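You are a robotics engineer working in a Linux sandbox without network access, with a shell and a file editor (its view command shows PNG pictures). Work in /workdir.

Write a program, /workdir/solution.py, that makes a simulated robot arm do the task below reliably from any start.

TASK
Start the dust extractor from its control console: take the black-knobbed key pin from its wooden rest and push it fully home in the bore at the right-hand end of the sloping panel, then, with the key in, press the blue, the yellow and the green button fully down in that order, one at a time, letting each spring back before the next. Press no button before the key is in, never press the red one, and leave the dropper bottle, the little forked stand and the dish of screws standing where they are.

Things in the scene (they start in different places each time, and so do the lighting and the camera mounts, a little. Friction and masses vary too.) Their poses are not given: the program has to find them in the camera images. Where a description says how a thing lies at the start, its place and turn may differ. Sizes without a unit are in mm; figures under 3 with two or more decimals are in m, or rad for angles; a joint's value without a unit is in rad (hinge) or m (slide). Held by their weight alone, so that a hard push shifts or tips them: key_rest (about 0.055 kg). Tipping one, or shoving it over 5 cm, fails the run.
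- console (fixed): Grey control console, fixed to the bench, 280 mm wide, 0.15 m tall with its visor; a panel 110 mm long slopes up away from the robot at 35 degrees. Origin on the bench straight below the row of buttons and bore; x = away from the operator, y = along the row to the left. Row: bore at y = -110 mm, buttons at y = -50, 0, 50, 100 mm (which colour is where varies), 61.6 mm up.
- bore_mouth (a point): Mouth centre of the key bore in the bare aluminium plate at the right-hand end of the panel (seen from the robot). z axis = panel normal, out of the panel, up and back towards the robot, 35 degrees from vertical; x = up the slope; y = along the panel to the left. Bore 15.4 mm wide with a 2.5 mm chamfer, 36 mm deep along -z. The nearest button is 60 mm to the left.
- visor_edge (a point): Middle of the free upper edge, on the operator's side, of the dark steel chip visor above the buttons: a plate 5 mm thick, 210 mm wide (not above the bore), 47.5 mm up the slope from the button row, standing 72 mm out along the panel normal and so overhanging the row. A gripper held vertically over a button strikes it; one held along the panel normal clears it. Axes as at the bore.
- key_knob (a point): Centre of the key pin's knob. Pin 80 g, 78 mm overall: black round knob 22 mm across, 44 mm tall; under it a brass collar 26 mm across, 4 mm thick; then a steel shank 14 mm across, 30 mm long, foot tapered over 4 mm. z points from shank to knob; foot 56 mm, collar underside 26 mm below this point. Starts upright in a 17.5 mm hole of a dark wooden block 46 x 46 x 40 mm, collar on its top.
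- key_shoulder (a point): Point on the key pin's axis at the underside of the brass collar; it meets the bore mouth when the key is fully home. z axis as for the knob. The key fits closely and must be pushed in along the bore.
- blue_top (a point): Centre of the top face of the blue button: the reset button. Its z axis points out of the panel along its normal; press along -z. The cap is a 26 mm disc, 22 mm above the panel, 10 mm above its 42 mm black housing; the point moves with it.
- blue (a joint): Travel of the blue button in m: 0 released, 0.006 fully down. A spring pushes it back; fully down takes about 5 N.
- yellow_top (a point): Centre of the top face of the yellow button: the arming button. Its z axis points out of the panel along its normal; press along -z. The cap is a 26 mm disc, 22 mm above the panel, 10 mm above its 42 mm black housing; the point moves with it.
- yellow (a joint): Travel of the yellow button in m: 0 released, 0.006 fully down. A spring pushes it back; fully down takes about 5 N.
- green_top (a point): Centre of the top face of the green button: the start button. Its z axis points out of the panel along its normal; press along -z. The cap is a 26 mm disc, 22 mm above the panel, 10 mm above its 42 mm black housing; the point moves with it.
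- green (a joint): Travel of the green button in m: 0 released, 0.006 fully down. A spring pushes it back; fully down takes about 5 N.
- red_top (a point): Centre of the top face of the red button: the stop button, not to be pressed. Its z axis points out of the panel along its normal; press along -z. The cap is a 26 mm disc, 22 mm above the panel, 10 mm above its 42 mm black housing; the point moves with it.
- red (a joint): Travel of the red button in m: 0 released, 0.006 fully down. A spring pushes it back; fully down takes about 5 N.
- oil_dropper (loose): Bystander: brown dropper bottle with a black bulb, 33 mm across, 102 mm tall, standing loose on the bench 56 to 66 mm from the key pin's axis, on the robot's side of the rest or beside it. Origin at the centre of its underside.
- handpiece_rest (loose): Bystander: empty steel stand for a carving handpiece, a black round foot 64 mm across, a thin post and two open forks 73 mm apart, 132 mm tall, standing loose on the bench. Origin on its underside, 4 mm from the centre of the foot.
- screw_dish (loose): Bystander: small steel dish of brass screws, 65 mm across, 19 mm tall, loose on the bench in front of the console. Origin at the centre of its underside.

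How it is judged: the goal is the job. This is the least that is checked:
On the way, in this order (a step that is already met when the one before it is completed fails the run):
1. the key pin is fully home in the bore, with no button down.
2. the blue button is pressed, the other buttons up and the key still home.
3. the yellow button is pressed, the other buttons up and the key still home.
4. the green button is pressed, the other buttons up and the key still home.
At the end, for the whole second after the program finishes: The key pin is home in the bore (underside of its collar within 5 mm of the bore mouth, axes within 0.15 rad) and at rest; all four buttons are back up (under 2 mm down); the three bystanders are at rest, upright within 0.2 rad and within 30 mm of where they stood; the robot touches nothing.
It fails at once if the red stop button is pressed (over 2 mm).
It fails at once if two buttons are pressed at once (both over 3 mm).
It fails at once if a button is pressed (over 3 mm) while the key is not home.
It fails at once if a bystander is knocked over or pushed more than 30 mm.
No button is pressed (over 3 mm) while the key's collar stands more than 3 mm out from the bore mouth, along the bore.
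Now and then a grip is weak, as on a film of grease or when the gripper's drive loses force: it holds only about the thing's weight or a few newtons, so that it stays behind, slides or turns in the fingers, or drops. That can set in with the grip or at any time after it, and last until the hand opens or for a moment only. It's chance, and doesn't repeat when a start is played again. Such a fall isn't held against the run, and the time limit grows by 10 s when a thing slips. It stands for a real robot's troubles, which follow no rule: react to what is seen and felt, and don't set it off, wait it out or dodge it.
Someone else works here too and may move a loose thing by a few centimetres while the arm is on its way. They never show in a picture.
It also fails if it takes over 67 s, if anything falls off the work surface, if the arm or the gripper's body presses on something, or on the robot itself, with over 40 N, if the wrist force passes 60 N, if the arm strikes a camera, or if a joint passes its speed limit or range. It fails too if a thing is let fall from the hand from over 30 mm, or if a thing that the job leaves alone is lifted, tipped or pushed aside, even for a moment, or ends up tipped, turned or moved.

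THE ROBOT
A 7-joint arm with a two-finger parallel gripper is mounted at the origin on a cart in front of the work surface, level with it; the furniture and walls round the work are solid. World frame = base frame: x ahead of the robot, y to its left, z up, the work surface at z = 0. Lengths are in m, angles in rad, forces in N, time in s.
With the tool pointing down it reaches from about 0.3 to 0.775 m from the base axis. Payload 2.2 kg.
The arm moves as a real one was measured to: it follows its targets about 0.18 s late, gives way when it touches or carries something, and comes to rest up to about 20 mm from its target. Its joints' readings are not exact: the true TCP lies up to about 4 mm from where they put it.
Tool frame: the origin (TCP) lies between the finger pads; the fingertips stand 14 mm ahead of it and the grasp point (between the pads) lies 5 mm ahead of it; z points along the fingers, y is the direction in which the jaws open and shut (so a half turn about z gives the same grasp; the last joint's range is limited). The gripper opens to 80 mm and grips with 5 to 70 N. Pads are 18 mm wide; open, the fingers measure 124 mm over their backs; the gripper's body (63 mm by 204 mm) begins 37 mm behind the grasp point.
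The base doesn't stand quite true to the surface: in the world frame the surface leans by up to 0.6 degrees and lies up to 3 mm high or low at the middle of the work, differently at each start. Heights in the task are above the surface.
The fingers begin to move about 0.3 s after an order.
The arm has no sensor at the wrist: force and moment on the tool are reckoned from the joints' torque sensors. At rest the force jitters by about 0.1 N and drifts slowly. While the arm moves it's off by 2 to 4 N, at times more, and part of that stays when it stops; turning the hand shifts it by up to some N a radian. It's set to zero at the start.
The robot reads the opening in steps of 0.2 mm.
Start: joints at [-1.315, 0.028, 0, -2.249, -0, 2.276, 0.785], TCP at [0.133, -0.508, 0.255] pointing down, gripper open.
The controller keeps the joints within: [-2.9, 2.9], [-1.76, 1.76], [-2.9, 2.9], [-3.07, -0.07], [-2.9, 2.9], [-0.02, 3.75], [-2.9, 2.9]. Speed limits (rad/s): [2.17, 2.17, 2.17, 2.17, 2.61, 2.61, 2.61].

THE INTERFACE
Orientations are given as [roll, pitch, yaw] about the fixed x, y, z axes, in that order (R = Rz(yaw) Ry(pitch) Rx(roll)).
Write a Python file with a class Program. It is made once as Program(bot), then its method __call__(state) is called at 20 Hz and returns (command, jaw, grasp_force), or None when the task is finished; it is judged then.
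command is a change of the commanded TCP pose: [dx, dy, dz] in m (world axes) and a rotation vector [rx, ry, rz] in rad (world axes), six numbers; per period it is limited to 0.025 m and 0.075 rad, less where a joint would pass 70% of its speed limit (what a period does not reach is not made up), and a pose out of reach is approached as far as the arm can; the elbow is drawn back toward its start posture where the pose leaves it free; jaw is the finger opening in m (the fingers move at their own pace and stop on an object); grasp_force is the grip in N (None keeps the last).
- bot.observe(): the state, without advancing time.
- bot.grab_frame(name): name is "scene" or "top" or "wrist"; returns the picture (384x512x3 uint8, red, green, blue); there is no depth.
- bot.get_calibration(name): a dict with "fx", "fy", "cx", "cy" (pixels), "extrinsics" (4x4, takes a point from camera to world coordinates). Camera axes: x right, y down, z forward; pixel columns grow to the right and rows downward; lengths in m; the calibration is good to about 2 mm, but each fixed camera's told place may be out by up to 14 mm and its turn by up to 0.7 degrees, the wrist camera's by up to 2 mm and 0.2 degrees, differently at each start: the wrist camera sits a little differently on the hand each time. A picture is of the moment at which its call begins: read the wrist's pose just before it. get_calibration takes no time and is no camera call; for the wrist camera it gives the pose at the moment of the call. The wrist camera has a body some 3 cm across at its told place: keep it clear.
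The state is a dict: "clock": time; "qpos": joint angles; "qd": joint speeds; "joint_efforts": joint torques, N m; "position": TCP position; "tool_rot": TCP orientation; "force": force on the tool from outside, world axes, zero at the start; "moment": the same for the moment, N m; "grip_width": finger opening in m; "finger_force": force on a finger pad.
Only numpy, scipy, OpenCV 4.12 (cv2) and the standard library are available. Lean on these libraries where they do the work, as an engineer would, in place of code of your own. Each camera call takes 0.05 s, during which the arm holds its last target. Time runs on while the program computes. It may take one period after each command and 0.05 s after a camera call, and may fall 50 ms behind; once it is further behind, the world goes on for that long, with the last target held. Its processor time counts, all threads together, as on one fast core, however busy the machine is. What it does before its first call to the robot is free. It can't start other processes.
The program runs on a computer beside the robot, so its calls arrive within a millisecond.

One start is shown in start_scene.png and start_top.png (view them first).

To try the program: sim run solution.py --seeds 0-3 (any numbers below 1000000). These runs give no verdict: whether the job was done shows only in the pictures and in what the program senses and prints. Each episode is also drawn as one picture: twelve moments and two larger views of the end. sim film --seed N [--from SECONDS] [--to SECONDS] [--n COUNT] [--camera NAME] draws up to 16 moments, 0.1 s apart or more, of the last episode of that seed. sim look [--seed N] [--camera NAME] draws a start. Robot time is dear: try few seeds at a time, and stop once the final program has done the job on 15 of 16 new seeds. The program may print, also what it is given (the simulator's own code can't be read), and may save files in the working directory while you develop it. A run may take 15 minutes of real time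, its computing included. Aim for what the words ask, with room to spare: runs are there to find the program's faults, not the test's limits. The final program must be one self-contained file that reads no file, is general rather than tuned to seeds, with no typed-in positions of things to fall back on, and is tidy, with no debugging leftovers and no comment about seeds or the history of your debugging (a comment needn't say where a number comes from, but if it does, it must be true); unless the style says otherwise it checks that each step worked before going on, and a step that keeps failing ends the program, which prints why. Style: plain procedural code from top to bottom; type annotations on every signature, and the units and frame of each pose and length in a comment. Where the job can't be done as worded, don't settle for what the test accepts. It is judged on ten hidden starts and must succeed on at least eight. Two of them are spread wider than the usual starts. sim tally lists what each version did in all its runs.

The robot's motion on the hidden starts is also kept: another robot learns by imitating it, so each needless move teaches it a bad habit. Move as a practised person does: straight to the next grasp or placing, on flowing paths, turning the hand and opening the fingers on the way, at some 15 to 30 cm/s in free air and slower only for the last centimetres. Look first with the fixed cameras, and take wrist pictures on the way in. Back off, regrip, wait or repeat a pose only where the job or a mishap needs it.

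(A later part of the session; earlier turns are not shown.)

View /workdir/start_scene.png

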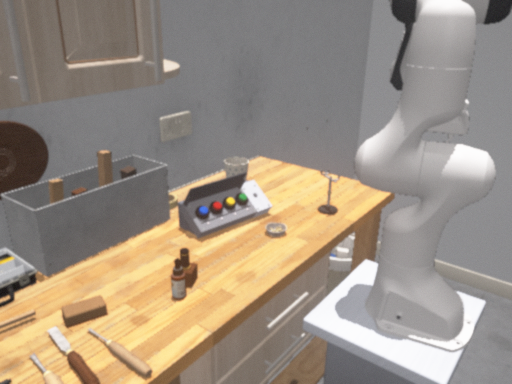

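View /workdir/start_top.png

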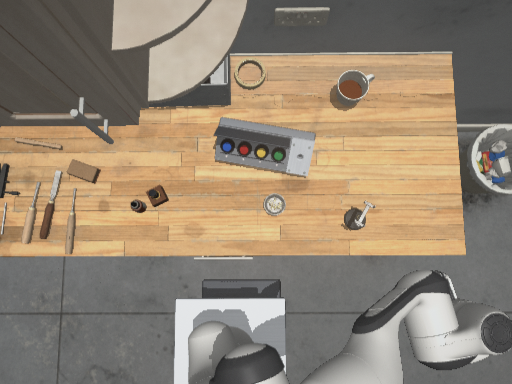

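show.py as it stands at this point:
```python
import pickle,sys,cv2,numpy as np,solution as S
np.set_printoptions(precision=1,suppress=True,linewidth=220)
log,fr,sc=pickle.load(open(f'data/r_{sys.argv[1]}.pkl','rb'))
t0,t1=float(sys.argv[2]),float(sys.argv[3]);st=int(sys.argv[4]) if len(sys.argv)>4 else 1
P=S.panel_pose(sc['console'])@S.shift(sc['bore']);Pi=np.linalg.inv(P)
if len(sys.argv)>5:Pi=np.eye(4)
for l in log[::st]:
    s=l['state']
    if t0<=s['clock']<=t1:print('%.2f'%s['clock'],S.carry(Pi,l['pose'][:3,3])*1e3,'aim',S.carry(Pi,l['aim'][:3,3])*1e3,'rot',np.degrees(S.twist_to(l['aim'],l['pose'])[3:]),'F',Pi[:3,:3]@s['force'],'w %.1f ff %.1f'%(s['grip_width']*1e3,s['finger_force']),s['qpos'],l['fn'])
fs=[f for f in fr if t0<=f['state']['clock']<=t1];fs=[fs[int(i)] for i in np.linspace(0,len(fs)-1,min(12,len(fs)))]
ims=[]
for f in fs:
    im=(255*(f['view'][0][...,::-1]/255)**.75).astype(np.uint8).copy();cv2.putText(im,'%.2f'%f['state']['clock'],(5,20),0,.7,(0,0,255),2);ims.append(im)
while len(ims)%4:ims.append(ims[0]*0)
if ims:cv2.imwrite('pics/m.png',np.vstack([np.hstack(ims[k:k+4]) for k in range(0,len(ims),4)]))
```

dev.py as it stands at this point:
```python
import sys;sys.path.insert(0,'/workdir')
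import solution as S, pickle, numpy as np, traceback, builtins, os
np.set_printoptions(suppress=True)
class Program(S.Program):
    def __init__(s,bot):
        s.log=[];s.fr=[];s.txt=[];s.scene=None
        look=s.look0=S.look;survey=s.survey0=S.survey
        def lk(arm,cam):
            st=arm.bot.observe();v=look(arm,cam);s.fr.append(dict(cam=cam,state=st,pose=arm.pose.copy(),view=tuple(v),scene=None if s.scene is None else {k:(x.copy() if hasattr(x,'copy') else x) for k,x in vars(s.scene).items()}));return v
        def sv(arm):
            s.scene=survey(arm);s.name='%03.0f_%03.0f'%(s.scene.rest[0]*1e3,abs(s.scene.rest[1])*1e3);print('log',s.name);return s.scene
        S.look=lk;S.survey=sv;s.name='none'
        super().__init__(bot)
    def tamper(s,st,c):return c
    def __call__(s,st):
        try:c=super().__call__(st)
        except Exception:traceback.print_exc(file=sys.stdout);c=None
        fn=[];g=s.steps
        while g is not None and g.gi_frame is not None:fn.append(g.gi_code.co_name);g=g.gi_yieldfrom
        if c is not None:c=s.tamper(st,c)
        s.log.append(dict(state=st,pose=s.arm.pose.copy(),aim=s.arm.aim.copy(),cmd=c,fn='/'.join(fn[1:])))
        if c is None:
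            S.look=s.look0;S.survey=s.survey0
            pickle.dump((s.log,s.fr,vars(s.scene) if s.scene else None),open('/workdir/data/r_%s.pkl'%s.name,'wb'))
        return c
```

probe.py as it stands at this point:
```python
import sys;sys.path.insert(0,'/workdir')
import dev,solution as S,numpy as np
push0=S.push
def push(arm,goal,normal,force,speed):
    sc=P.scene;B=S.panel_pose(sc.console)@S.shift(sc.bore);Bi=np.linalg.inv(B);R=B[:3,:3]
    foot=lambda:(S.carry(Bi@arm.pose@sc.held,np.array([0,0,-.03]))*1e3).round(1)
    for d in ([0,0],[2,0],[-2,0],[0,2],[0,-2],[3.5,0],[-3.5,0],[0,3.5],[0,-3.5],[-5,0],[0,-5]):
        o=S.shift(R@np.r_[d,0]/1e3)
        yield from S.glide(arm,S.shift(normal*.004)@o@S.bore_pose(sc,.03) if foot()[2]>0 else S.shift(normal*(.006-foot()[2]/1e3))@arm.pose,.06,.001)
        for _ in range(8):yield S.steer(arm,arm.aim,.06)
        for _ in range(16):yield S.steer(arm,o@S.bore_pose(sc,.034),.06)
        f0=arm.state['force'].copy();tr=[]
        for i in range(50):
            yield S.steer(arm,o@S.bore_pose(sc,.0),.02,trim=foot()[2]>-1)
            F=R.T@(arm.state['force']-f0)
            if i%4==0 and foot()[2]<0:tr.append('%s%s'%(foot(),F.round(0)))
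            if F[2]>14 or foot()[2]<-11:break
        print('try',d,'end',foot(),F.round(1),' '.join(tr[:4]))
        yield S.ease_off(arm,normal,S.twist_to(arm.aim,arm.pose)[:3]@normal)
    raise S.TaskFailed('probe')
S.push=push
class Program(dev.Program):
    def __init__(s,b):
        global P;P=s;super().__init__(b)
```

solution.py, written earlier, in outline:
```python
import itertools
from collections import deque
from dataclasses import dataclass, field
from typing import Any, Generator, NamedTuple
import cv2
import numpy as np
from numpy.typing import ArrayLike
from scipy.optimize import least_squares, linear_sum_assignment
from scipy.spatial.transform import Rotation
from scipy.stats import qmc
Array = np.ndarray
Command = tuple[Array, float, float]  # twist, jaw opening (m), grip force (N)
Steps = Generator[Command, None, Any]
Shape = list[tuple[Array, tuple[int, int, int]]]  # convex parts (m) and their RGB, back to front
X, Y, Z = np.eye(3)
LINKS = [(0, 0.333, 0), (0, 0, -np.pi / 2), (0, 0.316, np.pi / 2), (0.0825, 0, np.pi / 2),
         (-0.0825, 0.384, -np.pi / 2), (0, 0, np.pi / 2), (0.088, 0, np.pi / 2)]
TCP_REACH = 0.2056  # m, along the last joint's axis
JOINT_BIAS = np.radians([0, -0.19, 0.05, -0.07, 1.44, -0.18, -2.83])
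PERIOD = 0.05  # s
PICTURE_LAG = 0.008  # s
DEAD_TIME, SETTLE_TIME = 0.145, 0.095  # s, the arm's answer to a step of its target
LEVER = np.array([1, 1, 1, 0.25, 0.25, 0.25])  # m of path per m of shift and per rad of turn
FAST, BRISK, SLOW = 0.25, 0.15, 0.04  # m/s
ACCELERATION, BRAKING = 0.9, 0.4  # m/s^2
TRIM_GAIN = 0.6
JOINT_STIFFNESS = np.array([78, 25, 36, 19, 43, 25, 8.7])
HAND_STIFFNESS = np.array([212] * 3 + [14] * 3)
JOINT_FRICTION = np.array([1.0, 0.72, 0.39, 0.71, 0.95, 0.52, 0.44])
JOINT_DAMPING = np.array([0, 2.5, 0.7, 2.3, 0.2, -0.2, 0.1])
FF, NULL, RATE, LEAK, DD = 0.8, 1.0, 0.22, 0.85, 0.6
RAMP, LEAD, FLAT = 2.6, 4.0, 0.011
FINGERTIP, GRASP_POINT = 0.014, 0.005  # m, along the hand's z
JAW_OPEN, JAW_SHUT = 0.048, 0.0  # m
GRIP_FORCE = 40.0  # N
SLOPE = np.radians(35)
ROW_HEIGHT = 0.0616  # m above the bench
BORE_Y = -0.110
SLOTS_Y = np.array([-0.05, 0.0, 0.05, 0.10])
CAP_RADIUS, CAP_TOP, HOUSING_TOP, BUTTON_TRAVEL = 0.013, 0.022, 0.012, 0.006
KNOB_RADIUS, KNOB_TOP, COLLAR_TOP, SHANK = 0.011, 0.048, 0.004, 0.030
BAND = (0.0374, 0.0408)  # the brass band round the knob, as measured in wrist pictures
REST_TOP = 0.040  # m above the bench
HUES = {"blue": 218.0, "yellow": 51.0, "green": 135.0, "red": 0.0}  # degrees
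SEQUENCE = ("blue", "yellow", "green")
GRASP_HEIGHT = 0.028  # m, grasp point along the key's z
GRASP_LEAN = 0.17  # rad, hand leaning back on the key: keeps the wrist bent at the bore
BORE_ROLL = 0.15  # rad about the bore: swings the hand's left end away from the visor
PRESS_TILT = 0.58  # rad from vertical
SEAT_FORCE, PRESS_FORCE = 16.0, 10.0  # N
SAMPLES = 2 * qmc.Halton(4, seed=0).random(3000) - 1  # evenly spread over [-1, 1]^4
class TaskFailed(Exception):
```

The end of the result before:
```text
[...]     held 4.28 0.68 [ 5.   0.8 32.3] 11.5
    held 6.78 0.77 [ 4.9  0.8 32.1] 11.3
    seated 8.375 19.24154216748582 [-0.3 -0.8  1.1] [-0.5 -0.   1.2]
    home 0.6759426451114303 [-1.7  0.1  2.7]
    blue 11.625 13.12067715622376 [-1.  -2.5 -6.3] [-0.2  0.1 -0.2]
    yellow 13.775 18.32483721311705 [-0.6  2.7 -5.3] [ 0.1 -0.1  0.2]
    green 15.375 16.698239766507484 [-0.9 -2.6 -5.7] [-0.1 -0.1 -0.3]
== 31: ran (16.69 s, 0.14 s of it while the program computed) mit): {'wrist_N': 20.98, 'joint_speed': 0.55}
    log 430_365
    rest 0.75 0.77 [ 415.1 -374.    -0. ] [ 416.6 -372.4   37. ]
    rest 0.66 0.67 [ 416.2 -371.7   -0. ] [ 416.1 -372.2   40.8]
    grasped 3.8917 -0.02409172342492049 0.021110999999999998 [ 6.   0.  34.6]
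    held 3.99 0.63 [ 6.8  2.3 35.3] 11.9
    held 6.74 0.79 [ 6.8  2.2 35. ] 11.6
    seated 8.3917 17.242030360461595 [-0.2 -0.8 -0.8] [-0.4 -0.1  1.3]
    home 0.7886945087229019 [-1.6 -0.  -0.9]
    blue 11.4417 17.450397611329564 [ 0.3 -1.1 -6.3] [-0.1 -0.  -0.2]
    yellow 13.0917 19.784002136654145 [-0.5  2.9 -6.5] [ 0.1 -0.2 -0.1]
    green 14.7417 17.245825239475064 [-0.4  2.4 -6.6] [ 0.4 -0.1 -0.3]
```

```bash
cd /workdir; grep -A45 -E "^seed (22|23|24|25):" out.txt | grep -E "seed|rest|held" | cut -c1-90; python3 show.py 345_246 5.6 7; python3 show.py 458_214 5.6 12 5 | cut -c1-140; python3 - <<'E'
import pickle,cv2
log,fr,sc=pickle.load(open('/workdir/data/r_none.pkl','rb'));cv2.imwrite('/workdir/pics/m2.png',cv2.resize(fr[0]['view'][0][...,::-1],None,fx=3,fy=3,interpolation=cv2.INTER_CUBIC))
E
```

View /workdir/pics/m2.png

View /workdir/pics/m.png

```text
seed 22: ran (16.63 s, 0.08 s of it while the program computed)
    rest 0.82 0.87 [ 458.  -293.6   -0. ] [ 458.9 -291.6   38.5]
    rest 0.76 0.85 [ 458.  -293.6   -0. ] [ 457.9 -292.6   40.9]
    rest 0.71 0.61 [ 457.5 -292.6   -0. ] [ 458.  -292.5   39. ]
    rest 0.71 0.57 [ 457.5 -292.6   -0. ] [ 458.1 -292.6   40.4]
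    rest 0.74 0.67 [ 458.3 -292.6   -0. ] [ 458.  -292.5   40.2]
    rest 0.69 0.77 [ 459.1 -292.5   -0. ] [ 458.1 -292.1   40.7]
    held 4.28 0.75 [ 5.7  1.  34.2] 11.1
    held 4.53 0.76 [ 5.7  1.  34.3] 11.3
    held 4.78 0.75 [ 5.5  1.  34.4] 11.1
    held 5.03 0.71 [ 5.8  1.  34.2] 11.3
    held 5.28 0.69 [ 5.5  1.1 34.5] 11.2
    held 5.53 0.68 [ 5.8  1.  34.2] 11.3
    held 5.78 0.63 [ 3.5  1.2 37.7] 8.5
    held 6.03 0.72 [ 3.   1.1 36.9] 6.8
    held 6.28 0.77 [ 3.5  1.  36.7] 7.3
    held 6.53 0.74 [ 3.4  1.  36.7] 7.1
    held 6.78 0.75 [ 3.4  1.  36.8] 7.2
    held 7.03 0.78 [ 3.4  0.9 36.8] 7.1
seed 23: ran (20.27 s, 0.23 s of it while the program computed)
    rest 0.53 0.1 [454.7 202.3  -0. ] [450.3 207.3  43. ]
    rest 0.65 0.74 [453.2 224.8  -0. ] [452.2 226.   40.3]
    rest 0.66 0.77 [452.5 223.2  -0. ] [451.9 223.9  41.2]
    rest 0.63 0.78 [452.2 222.4  -0. ] [452.2 222.3  42.9]
    rest 0.63 0.79 [451.4 222.6  -0. ] [451.8 222.2  42.8]
    rest 0.65 0.82 [450.6 222.8  -0. ] [451.6 222.9  43. ]
    held 5.62 0.72 [ 4.4  1.  33.9] 10.9
    held 5.88 0.74 [ 4.5  1.  33.9] 10.9
    held 6.12 0.73 [ 3.5  1.  34.6] 8.8
    held 6.38 0.69 [ 3.2  1.  35.1] 9.1
    held 6.62 0.73 [ 3.2  1.1 34.9] 8.8
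    held 6.88 0.74 [ 3.4  1.  34.7] 9.0
    held 7.12 0.72 [ 3.5  1.  34.5] 8.8
    held 7.38 0.68 [ 3.3  1.  34.8] 8.8
    held 7.62 0.69 [ 3.4  0.9 34.4] 8.7
    held 7.88 0.74 [ 3.1  1.  34.7] 8.5
    held 8.12 0.78 [ 1.8  1.  35.3] 6.4
    held 8.38 0.59 [ 3.8  0.5 34.9] 6.5
    held 8.62 0.59 [ 3.2  0.5 35.1] 5.9
    held 8.88 0.58 [ 3.1  0.5 35. ] 5.8
    held 9.12 0.58 [ 3.4  0.4 34.8] 5.9
    held 9.38 0.57 [ 3.1  0.4 34.9] 5.4
seed 24: ran (17.57 s, 0.17 s of it while the program computed)
    rest 0.55 0.35 [ 439.6 -358.2   -0. ] [ 438.5 -363.2   37. ]
    rest 0.67 0.82 [ 449.5 -348.7   -0. ] [ 454.5 -348.1   37.4]
    rest 0.74 0.65 [ 452.7 -348.5   -0. ] [ 453.2 -347.8   37. ]
    rest 0.73 0.64 [ 453.  -346.9   -0. ] [ 453.  -347.8   40.1]
    rest 0.62 0.67 [ 453.  -346.9   -0. ] [ 452.9 -347.3   40.1]
    rest 0.65 0.64 [ 452.3 -346.3   -0. ] [ 452.7 -346.8   39.4]
    held 4.17 0.59 [ 7.9 -1.3 31.1] 9.3
    held 4.42 0.59 [ 7.7 -1.3 31.4] 9.5
    held 4.67 0.58 [ 7.4 -1.2 32. ] 9.6
    held 4.92 0.55 [ 6.6 -0.8 34.7] 11.6
    held 5.17 0.59 [ 7.7 -1.3 31.4] 9.5
    held 5.42 0.61 [ 7.6 -1.2 31.8] 9.8
    held 5.67 0.67 [ 6.3 -0.5 34.9] 11.5
    held 5.92 0.73 [ 6.8 -0.7 34.3] 11.3
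    held 6.17 0.73 [ 6.2 -0.7 34.9] 11.2
    held 6.42 0.75 [ 6.6 -0.7 34.6] 11.4
    held 6.67 0.76 [ 6.8 -0.7 34.4] 11.5
    held 6.92 0.75 [ 6.3 -0.6 34.9] 11.5
seed 25: ran (16.72 s, 0.17 s of it while the program computed)
    rest 0.5 0.4 [ 422.8 -340.6    0. ] [ 426.9 -345.6   37.1]
    rest 0.65 0.84 [ 441.  -328.5    0. ] [ 441.8 -327.6   38.9]
    rest 0.68 0.8 [ 439.1 -328.9    0. ] [ 440.2 -328.1   40.2]
    rest 0.63 0.71 [ 439.1 -328.9    0. ] [ 439.2 -329.5   43. ]
    rest 0.64 0.67 [ 438.3 -328.6    0. ] [ 438.9 -329.1   41.6]
    rest 0.66 0.79 [ 436.6 -329.2    0. ] [ 438.9 -329.3   43. ]
    rest 0.71 0.88 [ 436.6 -329.2    0. ] [ 438.6 -328.8   42.9]
    held 4.12 0.82 [ 5.7 -0.4 33.9] 10.8
    held 4.37 0.83 [ 5.8 -0.5 33.7] 10.5
    held 4.62 0.85 [ 5.6 -0.4 34.1] 10.9
    held 4.87 0.84 [ 5.4 -0.4 34. ] 10.5
    held 5.12 0.83 [ 5.7 -0.5 33.9] 10.9
    held 5.37 0.81 [ 5.5 -0.4 34. ] 10.6
    held 5.62 0.85 [ 5.6 -0.5 33.8] 10.4
    held 5.87 0.84 [ 5.6 -0.5 33.7] 10.4
    held 6.12 0.83 [ 5.5 -0.4 33.6] 10.1
    held 6.37 0.81 [ 5.6 -0.5 33.6] 10.2
    held 6.62 0.82 [ 5.5 -0.5 33.9] 10.3
    held 6.87 0.81 [ 5.3 -0.4 34. ] 10.2
5.62 [-118.6  440.3   95.6] aim [-121.1  439.7   95. ] rot [-0.  -0.1 -0.1] F [-1.2  1.9 -0.5] w 27.2 ff 0.0 [ 0.2  0.3  0.3 -2.5 -0.2  2.6  1.1] take_key/work_jaw
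5.67 [-118.9  440.5   95.6] aim [-121.1  439.7   95. ] rot [-0.1 -0.2 -0.1] F [-1.1  3.   0.4] w 22.2 ff 0.8 [ 0.2  0.3  0.3 -2.5 -0.2  2.6  1.1] take_key/work_jaw
5.72 [-118.8  440.6   95.5] aim [-121.1  439.7   95. ] rot [-0.2 -0.2 -0. ] F [0.1 1.6 2.8] w 21.1 ff 40.0 [ 0.3  0.3  0.3 -2.5 -0.2  2.6  1.1] take_key/work_jaw
5.77 [-118.6  440.7   95.4] aim [-119.9  439.7   96.9] rot [-0.2 -0.3  0. ] F [0.1 1.7 2.2] w 21.1 ff 40.0 [ 0.3  0.3  0.3 -2.5 -0.2  2.6  1.1] insert_key
5.82 [-118.3  440.9   95.2] aim [-112.1  439.7  107.9] rot [-0.3 -0.3  0. ] F [0.1 1.5 2.7] w 21.1 ff 40.0 [ 0.3  0.3  0.3 -2.5 -0.1  2.6  1.1] insert_key
5.92 [-118.3  440.9   95.2] aim [-107.8  439.7  114.1] rot [-0.2 -0.3  0.1] F [-1.3  1.9 -0.7] w 21.8 ff 7.6 [ 0.3  0.3  0.3 -2.5 -0.1  2.6  1.1] insert_key
5.97 [-118.1  440.9   95.3] aim [-103.5  439.7  120.2] rot [-0.2 -0.3  0.1] F [-2.4  1.2 -1.2] w 21.8 ff 6.1 [ 0.3  0.3  0.3 -2.5 -0.1  2.6  1.1] insert_key
6.02 [-117.2  441.    96.5] aim [-99.2 439.7 126.4] rot [-0.  -0.1  0. ] F [-2.4  2.1 -2.5] w 21.8 ff 5.9 [ 0.3  0.3  0.3 -2.5 -0.1  2.6  1.1] insert_key
6.07 [-111.5  440.8  103.7] aim [-90.6 439.7 138.7] rot [ 0.1  0.2 -0. ] F [-3.2  2.2 -2.7] w 21.8 ff 5.9 [ 0.3  0.3  0.3 -2.5 -0.1  2.6  1.1] insert_key
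6.17 [-106.9  440.7  109.3] aim [-86.3 439.7 144.8] rot [ 0.2  0.3 -0. ] F [-2.1  2.1 -2. ] w 21.6 ff 5.9 [ 0.3  0.2  0.3 -2.5 -0.1  2.6  1. ] insert_key
6.22 [-101.8  440.9  115.2] aim [-82.  439.7 150.9] rot [0.1 0.1 0. ] F [-0.7  3.  -1.7] w 21.1 ff 5.8 [ 0.3  0.2  0.3 -2.5 -0.1  2.5  1. ] insert_key
6.27 [-96.7 441.2 121.8] aim [-76.4 439.7 158.9] rot [0.1 0.1 0. ] F [-0.6  2.3 -1.3] w 12.5 ff 0.0 [ 0.3  0.2  0.3 -2.5 -0.1  2.5  1. ] insert_key
6.32 [-86.  442.2 137.5] aim [-76.4 439.7 158.9] rot [ 0.  -0.1  0.1] F [-0.5  2.2 -1.5] w 4.5 ff 0.0 [ 0.3  0.2  0.3 -2.5 -0.1  2.5  1. ] 
5.92 [-103.4  396.8  106.4] aim [-82.6 394.7 142.9] rot [ 0.3 -0.1  0. ] F [-7.6  6.2  1.8] w 21.6 ff 14.5 [ 0.1  0.4  0.3 -2.3 -0.   2.5  1
6.22 [-72.7 397.4 152.2] aim [-51.3 377.  182.4] rot [0.5 0.9 0.6] F [-6.3  5.3  0.9] w 21.6 ff 14.5 [ 0.1  0.2  0.3 -2.3  0.   2.4  1.4] in
6.53 [-49.8 367.1 181.6] aim [-39.7 316.8 181.2] rot [0.9 3.  1.4] F [-4.1  5.   3. ] w 21.6 ff 14.5 [ 0.1  0.1  0.2 -2.3  0.   2.3  1.4] in
6.83 [-41.6 297.3 173.5] aim [-29.6 247.6 175.1] rot [1.  3.7 1.1] F [-7.3  4.4  1.6] w 21.6 ff 14.5 [ 0.1  0.   0.2 -2.4  0.   2.4  1.3] in
7.17 [-27.9 238.6 173.6] aim [-20.4 183.5 169.4] rot [1.  3.5 1.3] F [-4.3  5.6  1.9] w 21.6 ff 14.5 [ 0.1 -0.1  0.1 -2.5 -0.   2.5  1.3] in
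7.47 [-20.2 175.4 169.4] aim [-11.1 119.5 163.7] rot [1.1 3.7 1.2] F [-5.3  4.2  1.4] w 21.6 ff 14.5 [-0.  -0.1  0.  -2.6 -0.1  2.6  1.2] in
7.78 [-11.6 114.9 163.2] aim [ -1.9  56.1 158.1] rot [1.2 3.9 1.3] F [-5.   6.1  2.3] w 21.6 ff 14.5 [-0.1 -0.1 -0.1 -2.7 -0.1  2.7  1.1] in
8.07 [  0.   44.2 161.4] aim [  3.9   9.  149.5] rot [ 2.3  4.6 -4. ] F [-4.9  5.1  2.4] w 21.6 ff 14.5 [-0.2 -0.1 -0.1 -2.7 -0.2  2.8  1. ]
8.43 [  1.9  12.7 147.8] aim [  1.1   4.1 128.9] rot [ 3.3  5.  -8. ] F [-4.9  4.5  2.1] w 21.1 ff 40.0 [-0.2 -0.  -0.2 -2.7 -0.   3.   0.7]
8.72 [ -3.8  10.3 133.3] aim [ 1.4  1.9 92.2] rot [ 2.7  5.  -6.3] F [-5.1  6.1  3. ] w 21.1 ff 40.0 [-0.2  0.  -0.1 -2.7  0.4  3.2  0.3] in
9.03 [  1.2  10.6 118.9] aim [-0.1  1.6 74.7] rot [ 1.4  3.1 -4.2] F [-5.6  5.6  2.8] w 21.1 ff 40.0 [-0.3  0.1  0.1 -2.6  0.7  3.2 -0. ] in
9.32 [-2.8  6.2 96.8] aim [ 0.6  2.  73.9] rot [ 0.8  2.7 -2.6] F [-6.2  4.4  3.1] w 21.1 ff 40.0 [-0.6  0.2  0.4 -2.6  0.9  3.3 -0.2] inser
9.68 [-1.6  0.4 78.5] aim [ 1.2  2.2 73.4] rot [-0.4  2.   0.2] F [-7.   4.2  4.1] w 21.1 ff 40.0 [-0.9  0.3  0.7 -2.6  0.8  3.4 -0.2] inser
9.93 [ 3.7  1.3 70.3] aim [ 2.   2.6 71.3] rot [0.1 1.2 0.1] F [-7.6  3.2  3.6] w 21.1 ff 40.0 [-1.   0.4  0.8 -2.6  0.6  3.5 -0.2] insert_k
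10.18 [ 6.3  3.6 69.6] aim [ 2.3  2.8 66.2] rot [ 0.3  0.2 -0. ] F [-6.4  4.2  2.2] w 21.1 ff 40.0 [-1.   0.4  0.8 -2.6  0.5  3.5 -0.1] inse
10.43 [ 3.8  1.5 66.9] aim [ 2.2  2.8 58.2] rot [ 0.3  0.1 -0. ] F [-5.5  5.2  2. ] w 21.1 ff 40.0 [-1.   0.4  0.7 -2.6  0.5  3.5 -0. ] inse
10.68 [ 3.9  3.6 61.5] aim [ 2.2  2.7 48.2] rot [-0.2 -0.2  0. ] F [-4.3  4.6  3.8] w 21.1 ff 40.0 [-1.   0.4  0.7 -2.6  0.4  3.5  0. ] inse
10.93 [ 4.1  3.4 51. ] aim [ 2.2  2.7 38.2] rot [-0.2 -0.2 -0. ] F [-4.2  4.7  3.6] w 21.1 ff 40.0 [-0.9  0.4  0.6 -2.6  0.4  3.5  0.1] inse
11.18 [ 4.1  3.4 40.2] aim [ 2.2  2.7 28.2] rot [-0.2 -0.3 -0. ] F [-3.8  4.2  3.5] w 21.1 ff 40.0 [-0.9  0.5  0.5 -2.5  0.3  3.5  0.1] inse
11.43 [ 4.5  3.6 37.3] aim [ 4.6  3.2 37.4] rot [-0.2 -0.3 -0.2] F [-6.8  4.8 17. ] w 21.1 ff 40.0 [-0.8  0.5  0.5 -2.5  0.3  3.5  0.1] inse
11.68 [ 4.1  2.8 37. ] aim [ 4.6  3.2 37.4] rot [-0.1 -0.4 -0.2] F [-3.7  4.   4.1] w 27.5 ff 0.0 [-0.8  0.5  0.5 -2.5  0.2  3.5  0.2] inser
11.93 [ 3.3  1.9 35.7] aim [ 4.6  3.2 50.9] rot [-0.1 -0.3 -0.2] F [-3.9  4.4  4.3] w 40.0 ff 0.0 [-0.8  0.5  0.5 -2.5  0.2  3.5  0.2] inser
```

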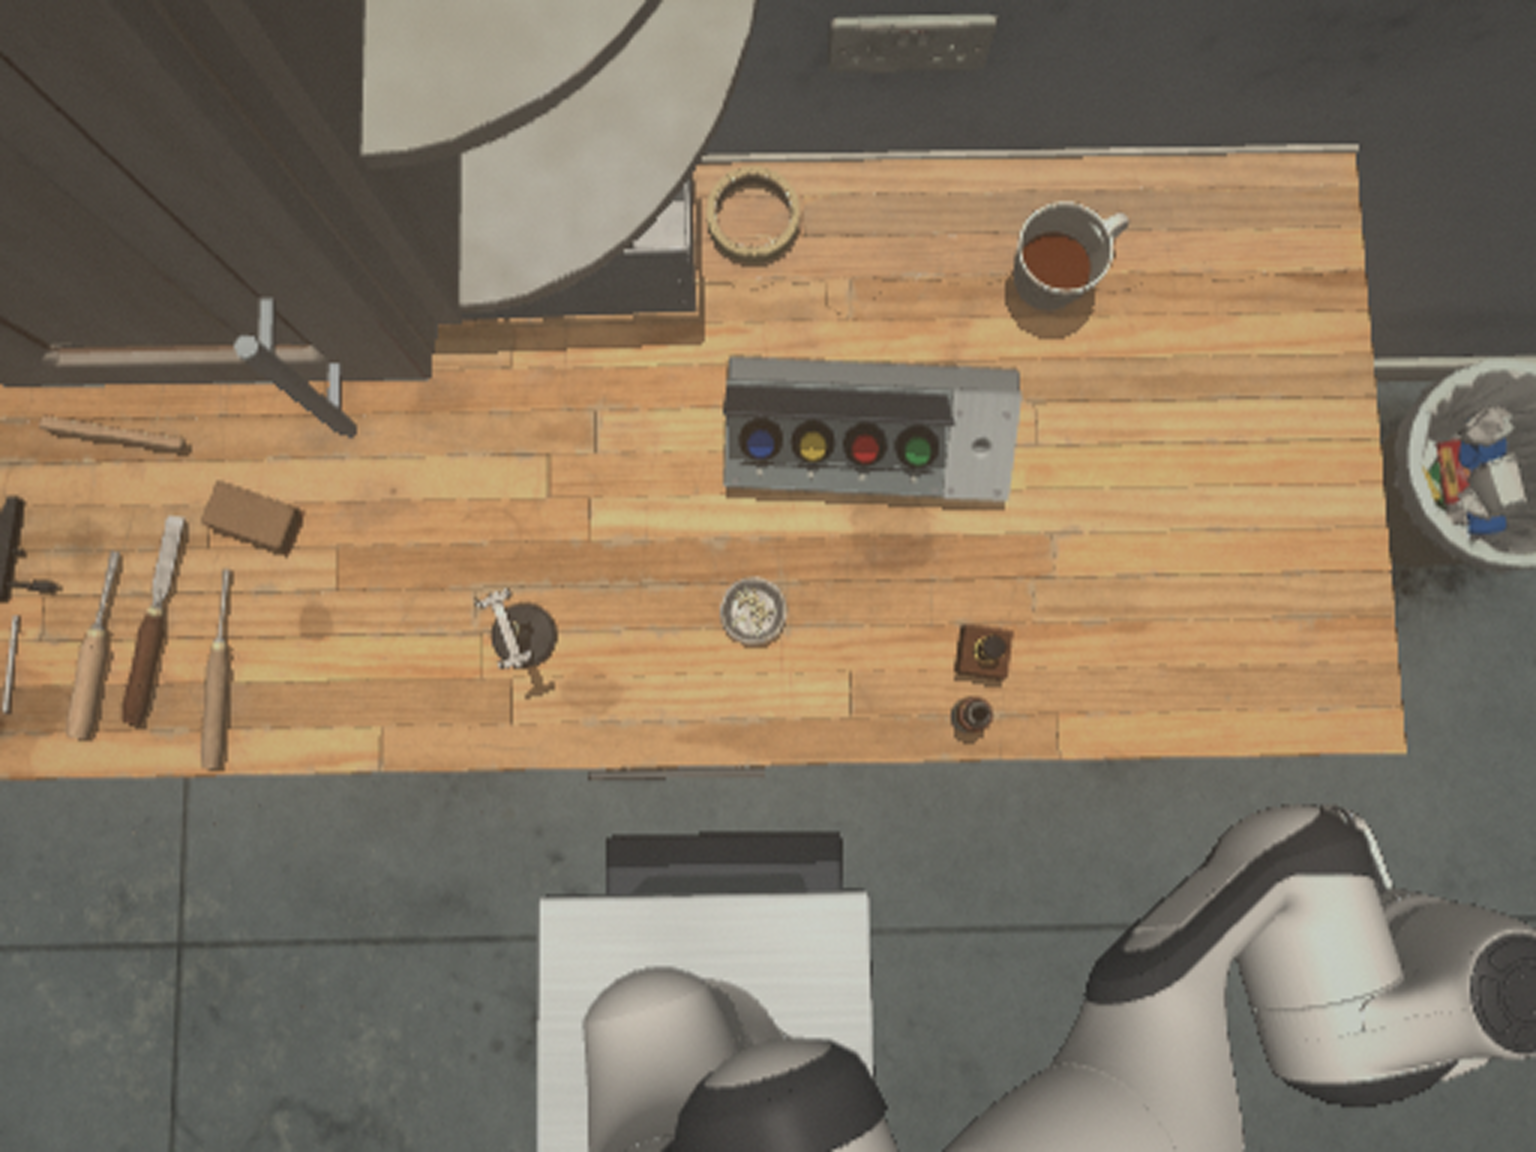

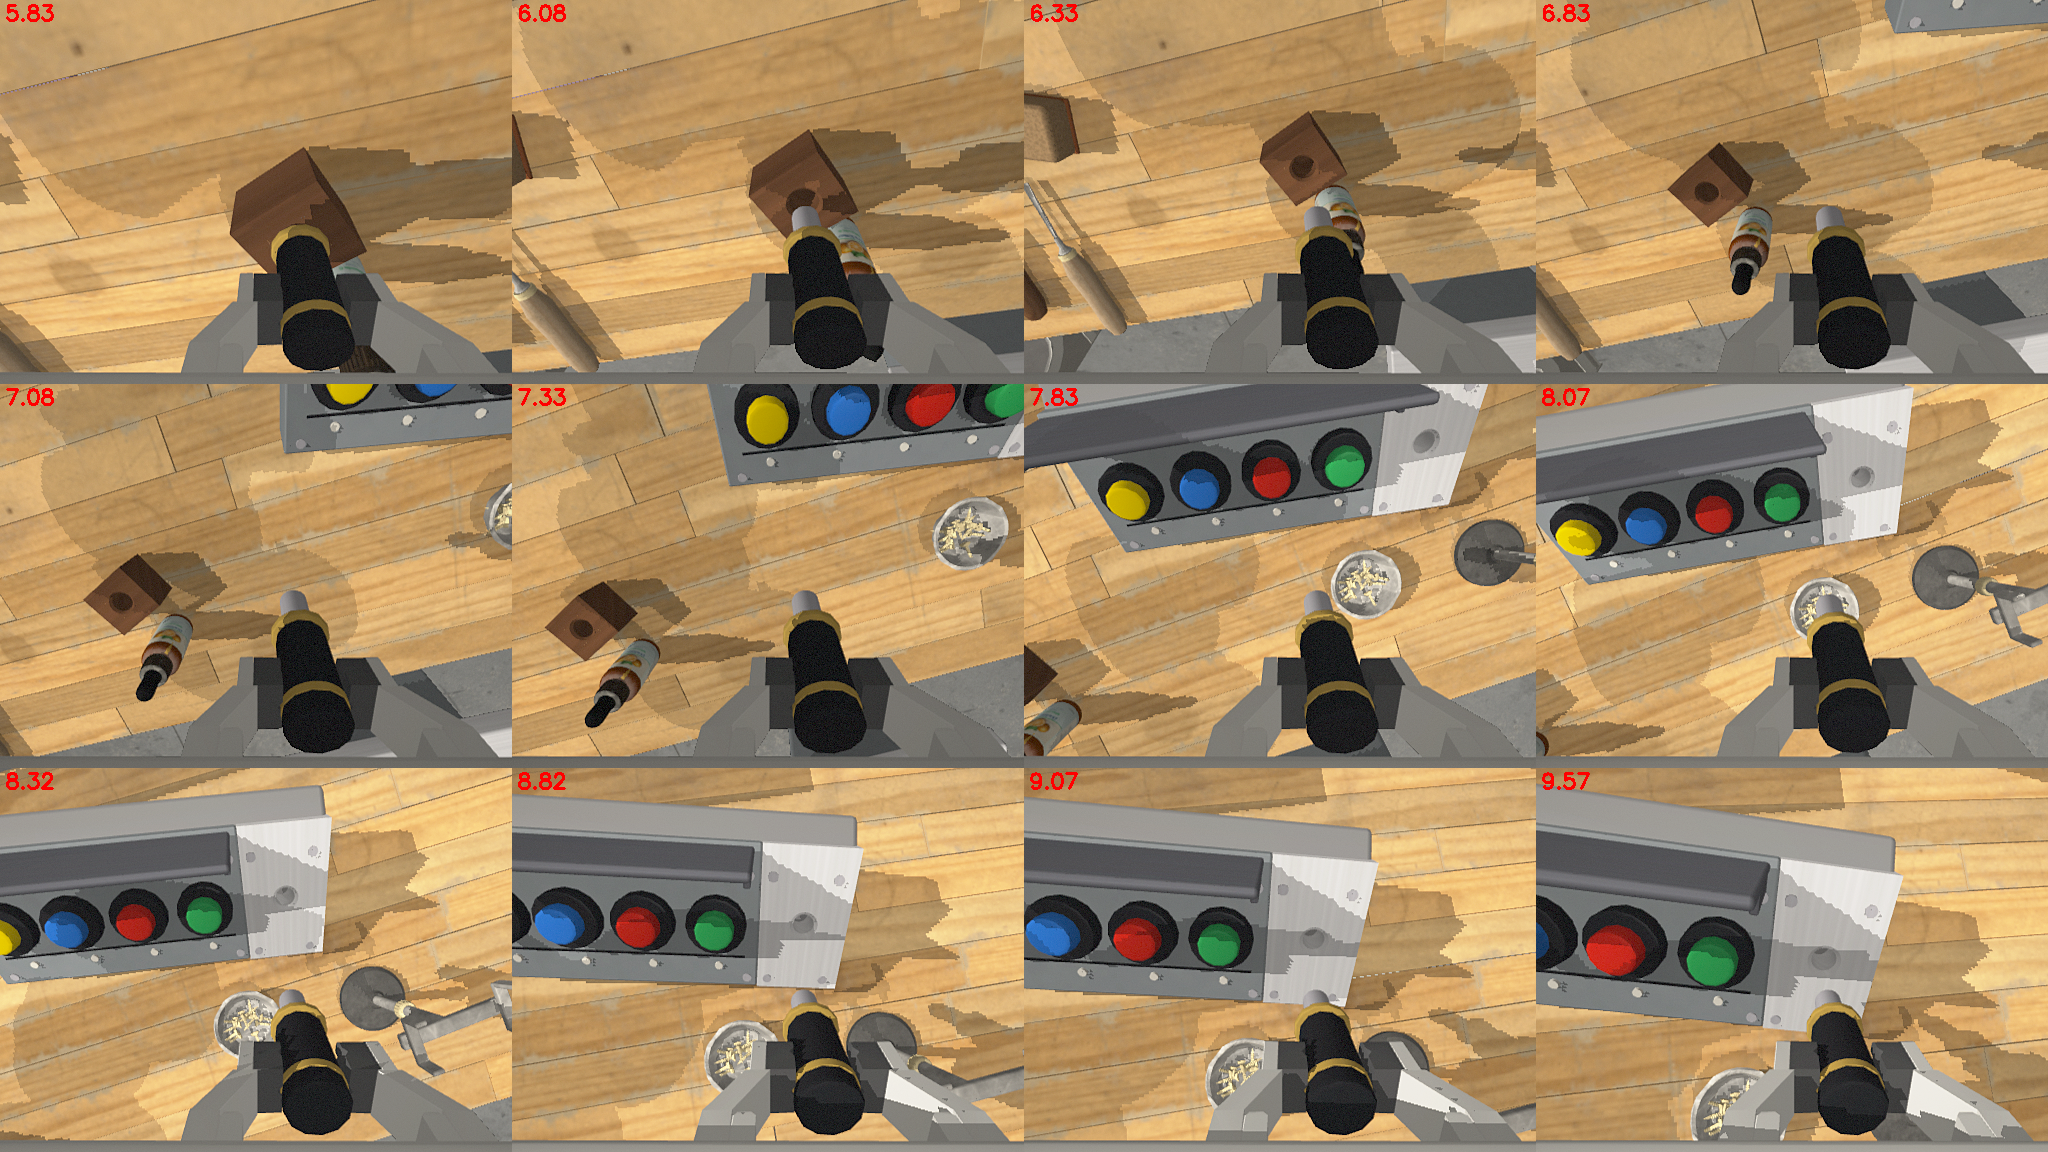

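```bash
cd /workdir; cp data/r_none.pkl data/top17.pkl; mkdir -p keep; cp data/r_*.pkl keep/; cat > probe.py <<'E'
import sys;sys.path.insert(0,'/workdir')
import dev,solution as S,numpy as np
from solution import X,Y,Z,shift,turn
S.GRASP_HEIGHT=.041
def insert(arm,sc):
    yield from S.glide(arm,shift(Z*.11)@arm.aim,.15,.03)
    g=shift([.42,-.15,.085])@turn(Y*.8)@turn(X*np.pi)
    yield from S.glide(arm,shift(Z*.08)@g,.2,.03)
    yield from S.glide(arm,g,.2,.002)
    def snap(tag):
        v=S.look(arm,'wrist');c,k=max([S.fit_key(v,v.hand@sc.held@shift(Z*.041)@turn(Y*a)@shift(-Z*.041),[.006,.002,.006,.1]) for a in(-.3,-.15,0,.15,.3)],key=lambda r:r[0]);h=np.linalg.inv(v.hand)@k;sc.held=h
        print(tag,'%.2f w %.2f ff %.1f'%(S.now(arm),arm.state['grip_width']*1e3,arm.state['finger_force']),round(c,2),(h[:3,3]*1e3).round(1),'lean %.1f'%np.degrees(np.arctan2(-h[0,2],-h[2,2])),'from vertical %.1f'%np.degrees(np.arccos(k[2,2])))
    snap('40N');S.GRIP_FORCE=5.
    for jaw in (0,.015,.019,.0205,.021,.0213,.0216,.0218,.0219,.022):
        arm.jaw=jaw
        for _ in range(14):yield S.steer(arm,g,.04,trim=False)
        snap(jaw)
    raise S.TaskFailed('probe')
S.insert_key=insert
Program=dev.Program
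E
sim run probe.py --seeds 18,25 | grep -v -E "^    (rest|held|caps|bore)"; python3 show.py 399_350 5 20 1000
```

View /workdir/pics/m.png

```text
seed 18: ran (15.94 s, 0.94 s of it while the program computed)
  peaks (forces smoothed over 0.04 s; joint_speed as a share of its limit): {'wrist_N': 1.9, 'joint_speed': 0.19}
  printed:
    log 399_350
    grasped 3.7167 -0.20938539295349406 0.020884 [ 6.1  0.  47.9]
    40N 6.37 w 20.88 ff 40.0 0.7 [ 6.4  1.  48.1] lean 11.0 from vertical 34.7
    0 7.18 w 21.79 ff 5.0 0.72 [13.8  1.2 48.6] lean 19.8 from vertical 26.2
    0.015 8.00 w 21.79 ff 5.0 0.72 [13.5  1.3 48.9] lean 19.6 from vertical 26.6
    0.019 8.82 w 21.79 ff 5.0 0.72 [13.4  1.3 49. ] lean 19.4 from vertical 26.9
    0.0205 9.62 w 21.79 ff 5.0 0.72 [13.6  1.2 48.7] lean 19.7 from vertical 26.8
    0.021 10.43 w 21.79 ff 5.0 0.71 [13.4  1.3 49.1] lean 19.5 from vertical 26.9
    0.0213 11.27 w 21.79 ff 5.0 0.72 [13.7  1.2 48.7] lean 19.8 from vertical 26.7
    0.0216 12.09 w 21.79 ff 5.0 0.72 [13.5  1.2 48.9] lean 19.6 from vertical 26.9
    0.0218 12.93 w 21.79 ff 2.0 0.72 [13.9  1.2 48.7] lean 20.0 from vertical 26.5
    0.0219 13.74 w 22.02 ff 0.8 0.41 [29.2  1.2 38.9] lean 42.9 from vertical 3.7
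    0.022 14.56 w 22.02 ff 0.0 0.55 [36.2  0.8 40.7] lean 45.1 from vertical 1.8
    Stopped: probe.
seed 25: ran (16.06 s, 0.91 s of it while the program computed)
  peaks (forces smoothed over 0.04 s; joint_speed as a share of its limit): {'wrist_N': 1.82, 'joint_speed': 0.2}
  printed:
    log 427_331
    grasped 4.0167 -0.06127289758690995 0.021110999999999998 [ 7.7  0.  46.7]
    40N 6.52 w 21.11 ff 40.0 0.71 [ 7.4 -0.3 47.9] lean 10.9 from vertical 34.7
    0 7.33 w 21.79 ff 5.0 0.74 [ 7.7 -0.3 48. ] lean 10.9 from vertical 35.0
    0.015 8.15 w 21.79 ff 5.0 0.74 [ 7.7 -0.2 47.9] lean 10.9 from vertical 35.1
    0.019 8.97 w 21.79 ff 5.0 0.74 [ 7.6 -0.3 47.8] lean 10.6 from vertical 35.5
    0.0205 9.78 w 21.79 ff 5.0 0.74 [ 7.6 -0.2 48.1] lean 10.9 from vertical 35.2
    0.021 10.60 w 21.79 ff 5.0 0.74 [ 7.4 -0.1 48.4] lean 11.1 from vertical 35.1
    0.0213 11.42 w 21.79 ff 5.0 0.74 [ 7.5 -0.2 48.3] lean 11.0 from vertical 35.2
    0.0216 12.22 w 21.79 ff 5.0 0.74 [ 7.6 -0.3 47.9] lean 10.7 from vertical 35.6
    0.0218 13.04 w 21.79 ff 2.5 0.74 [ 7.7 -0.3 47.8] lean 10.7 from vertical 35.5
    0.0219 13.86 w 22.02 ff 1.0 0.74 [ 9.9 -0.3 47.3] lean 13.9 from vertical 32.4
    0.022 14.68 w 22.02 ff 0.0 0.06 [22.4  1.3 35.4] lean 31.5 from vertical 14.7
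    Stopped: probe.
seed 18 drawn, picture: /workdir/pics/film_46_18.png
seed 25 drawn, picture: /workdir/pics/film_46_25.png
2 run
```

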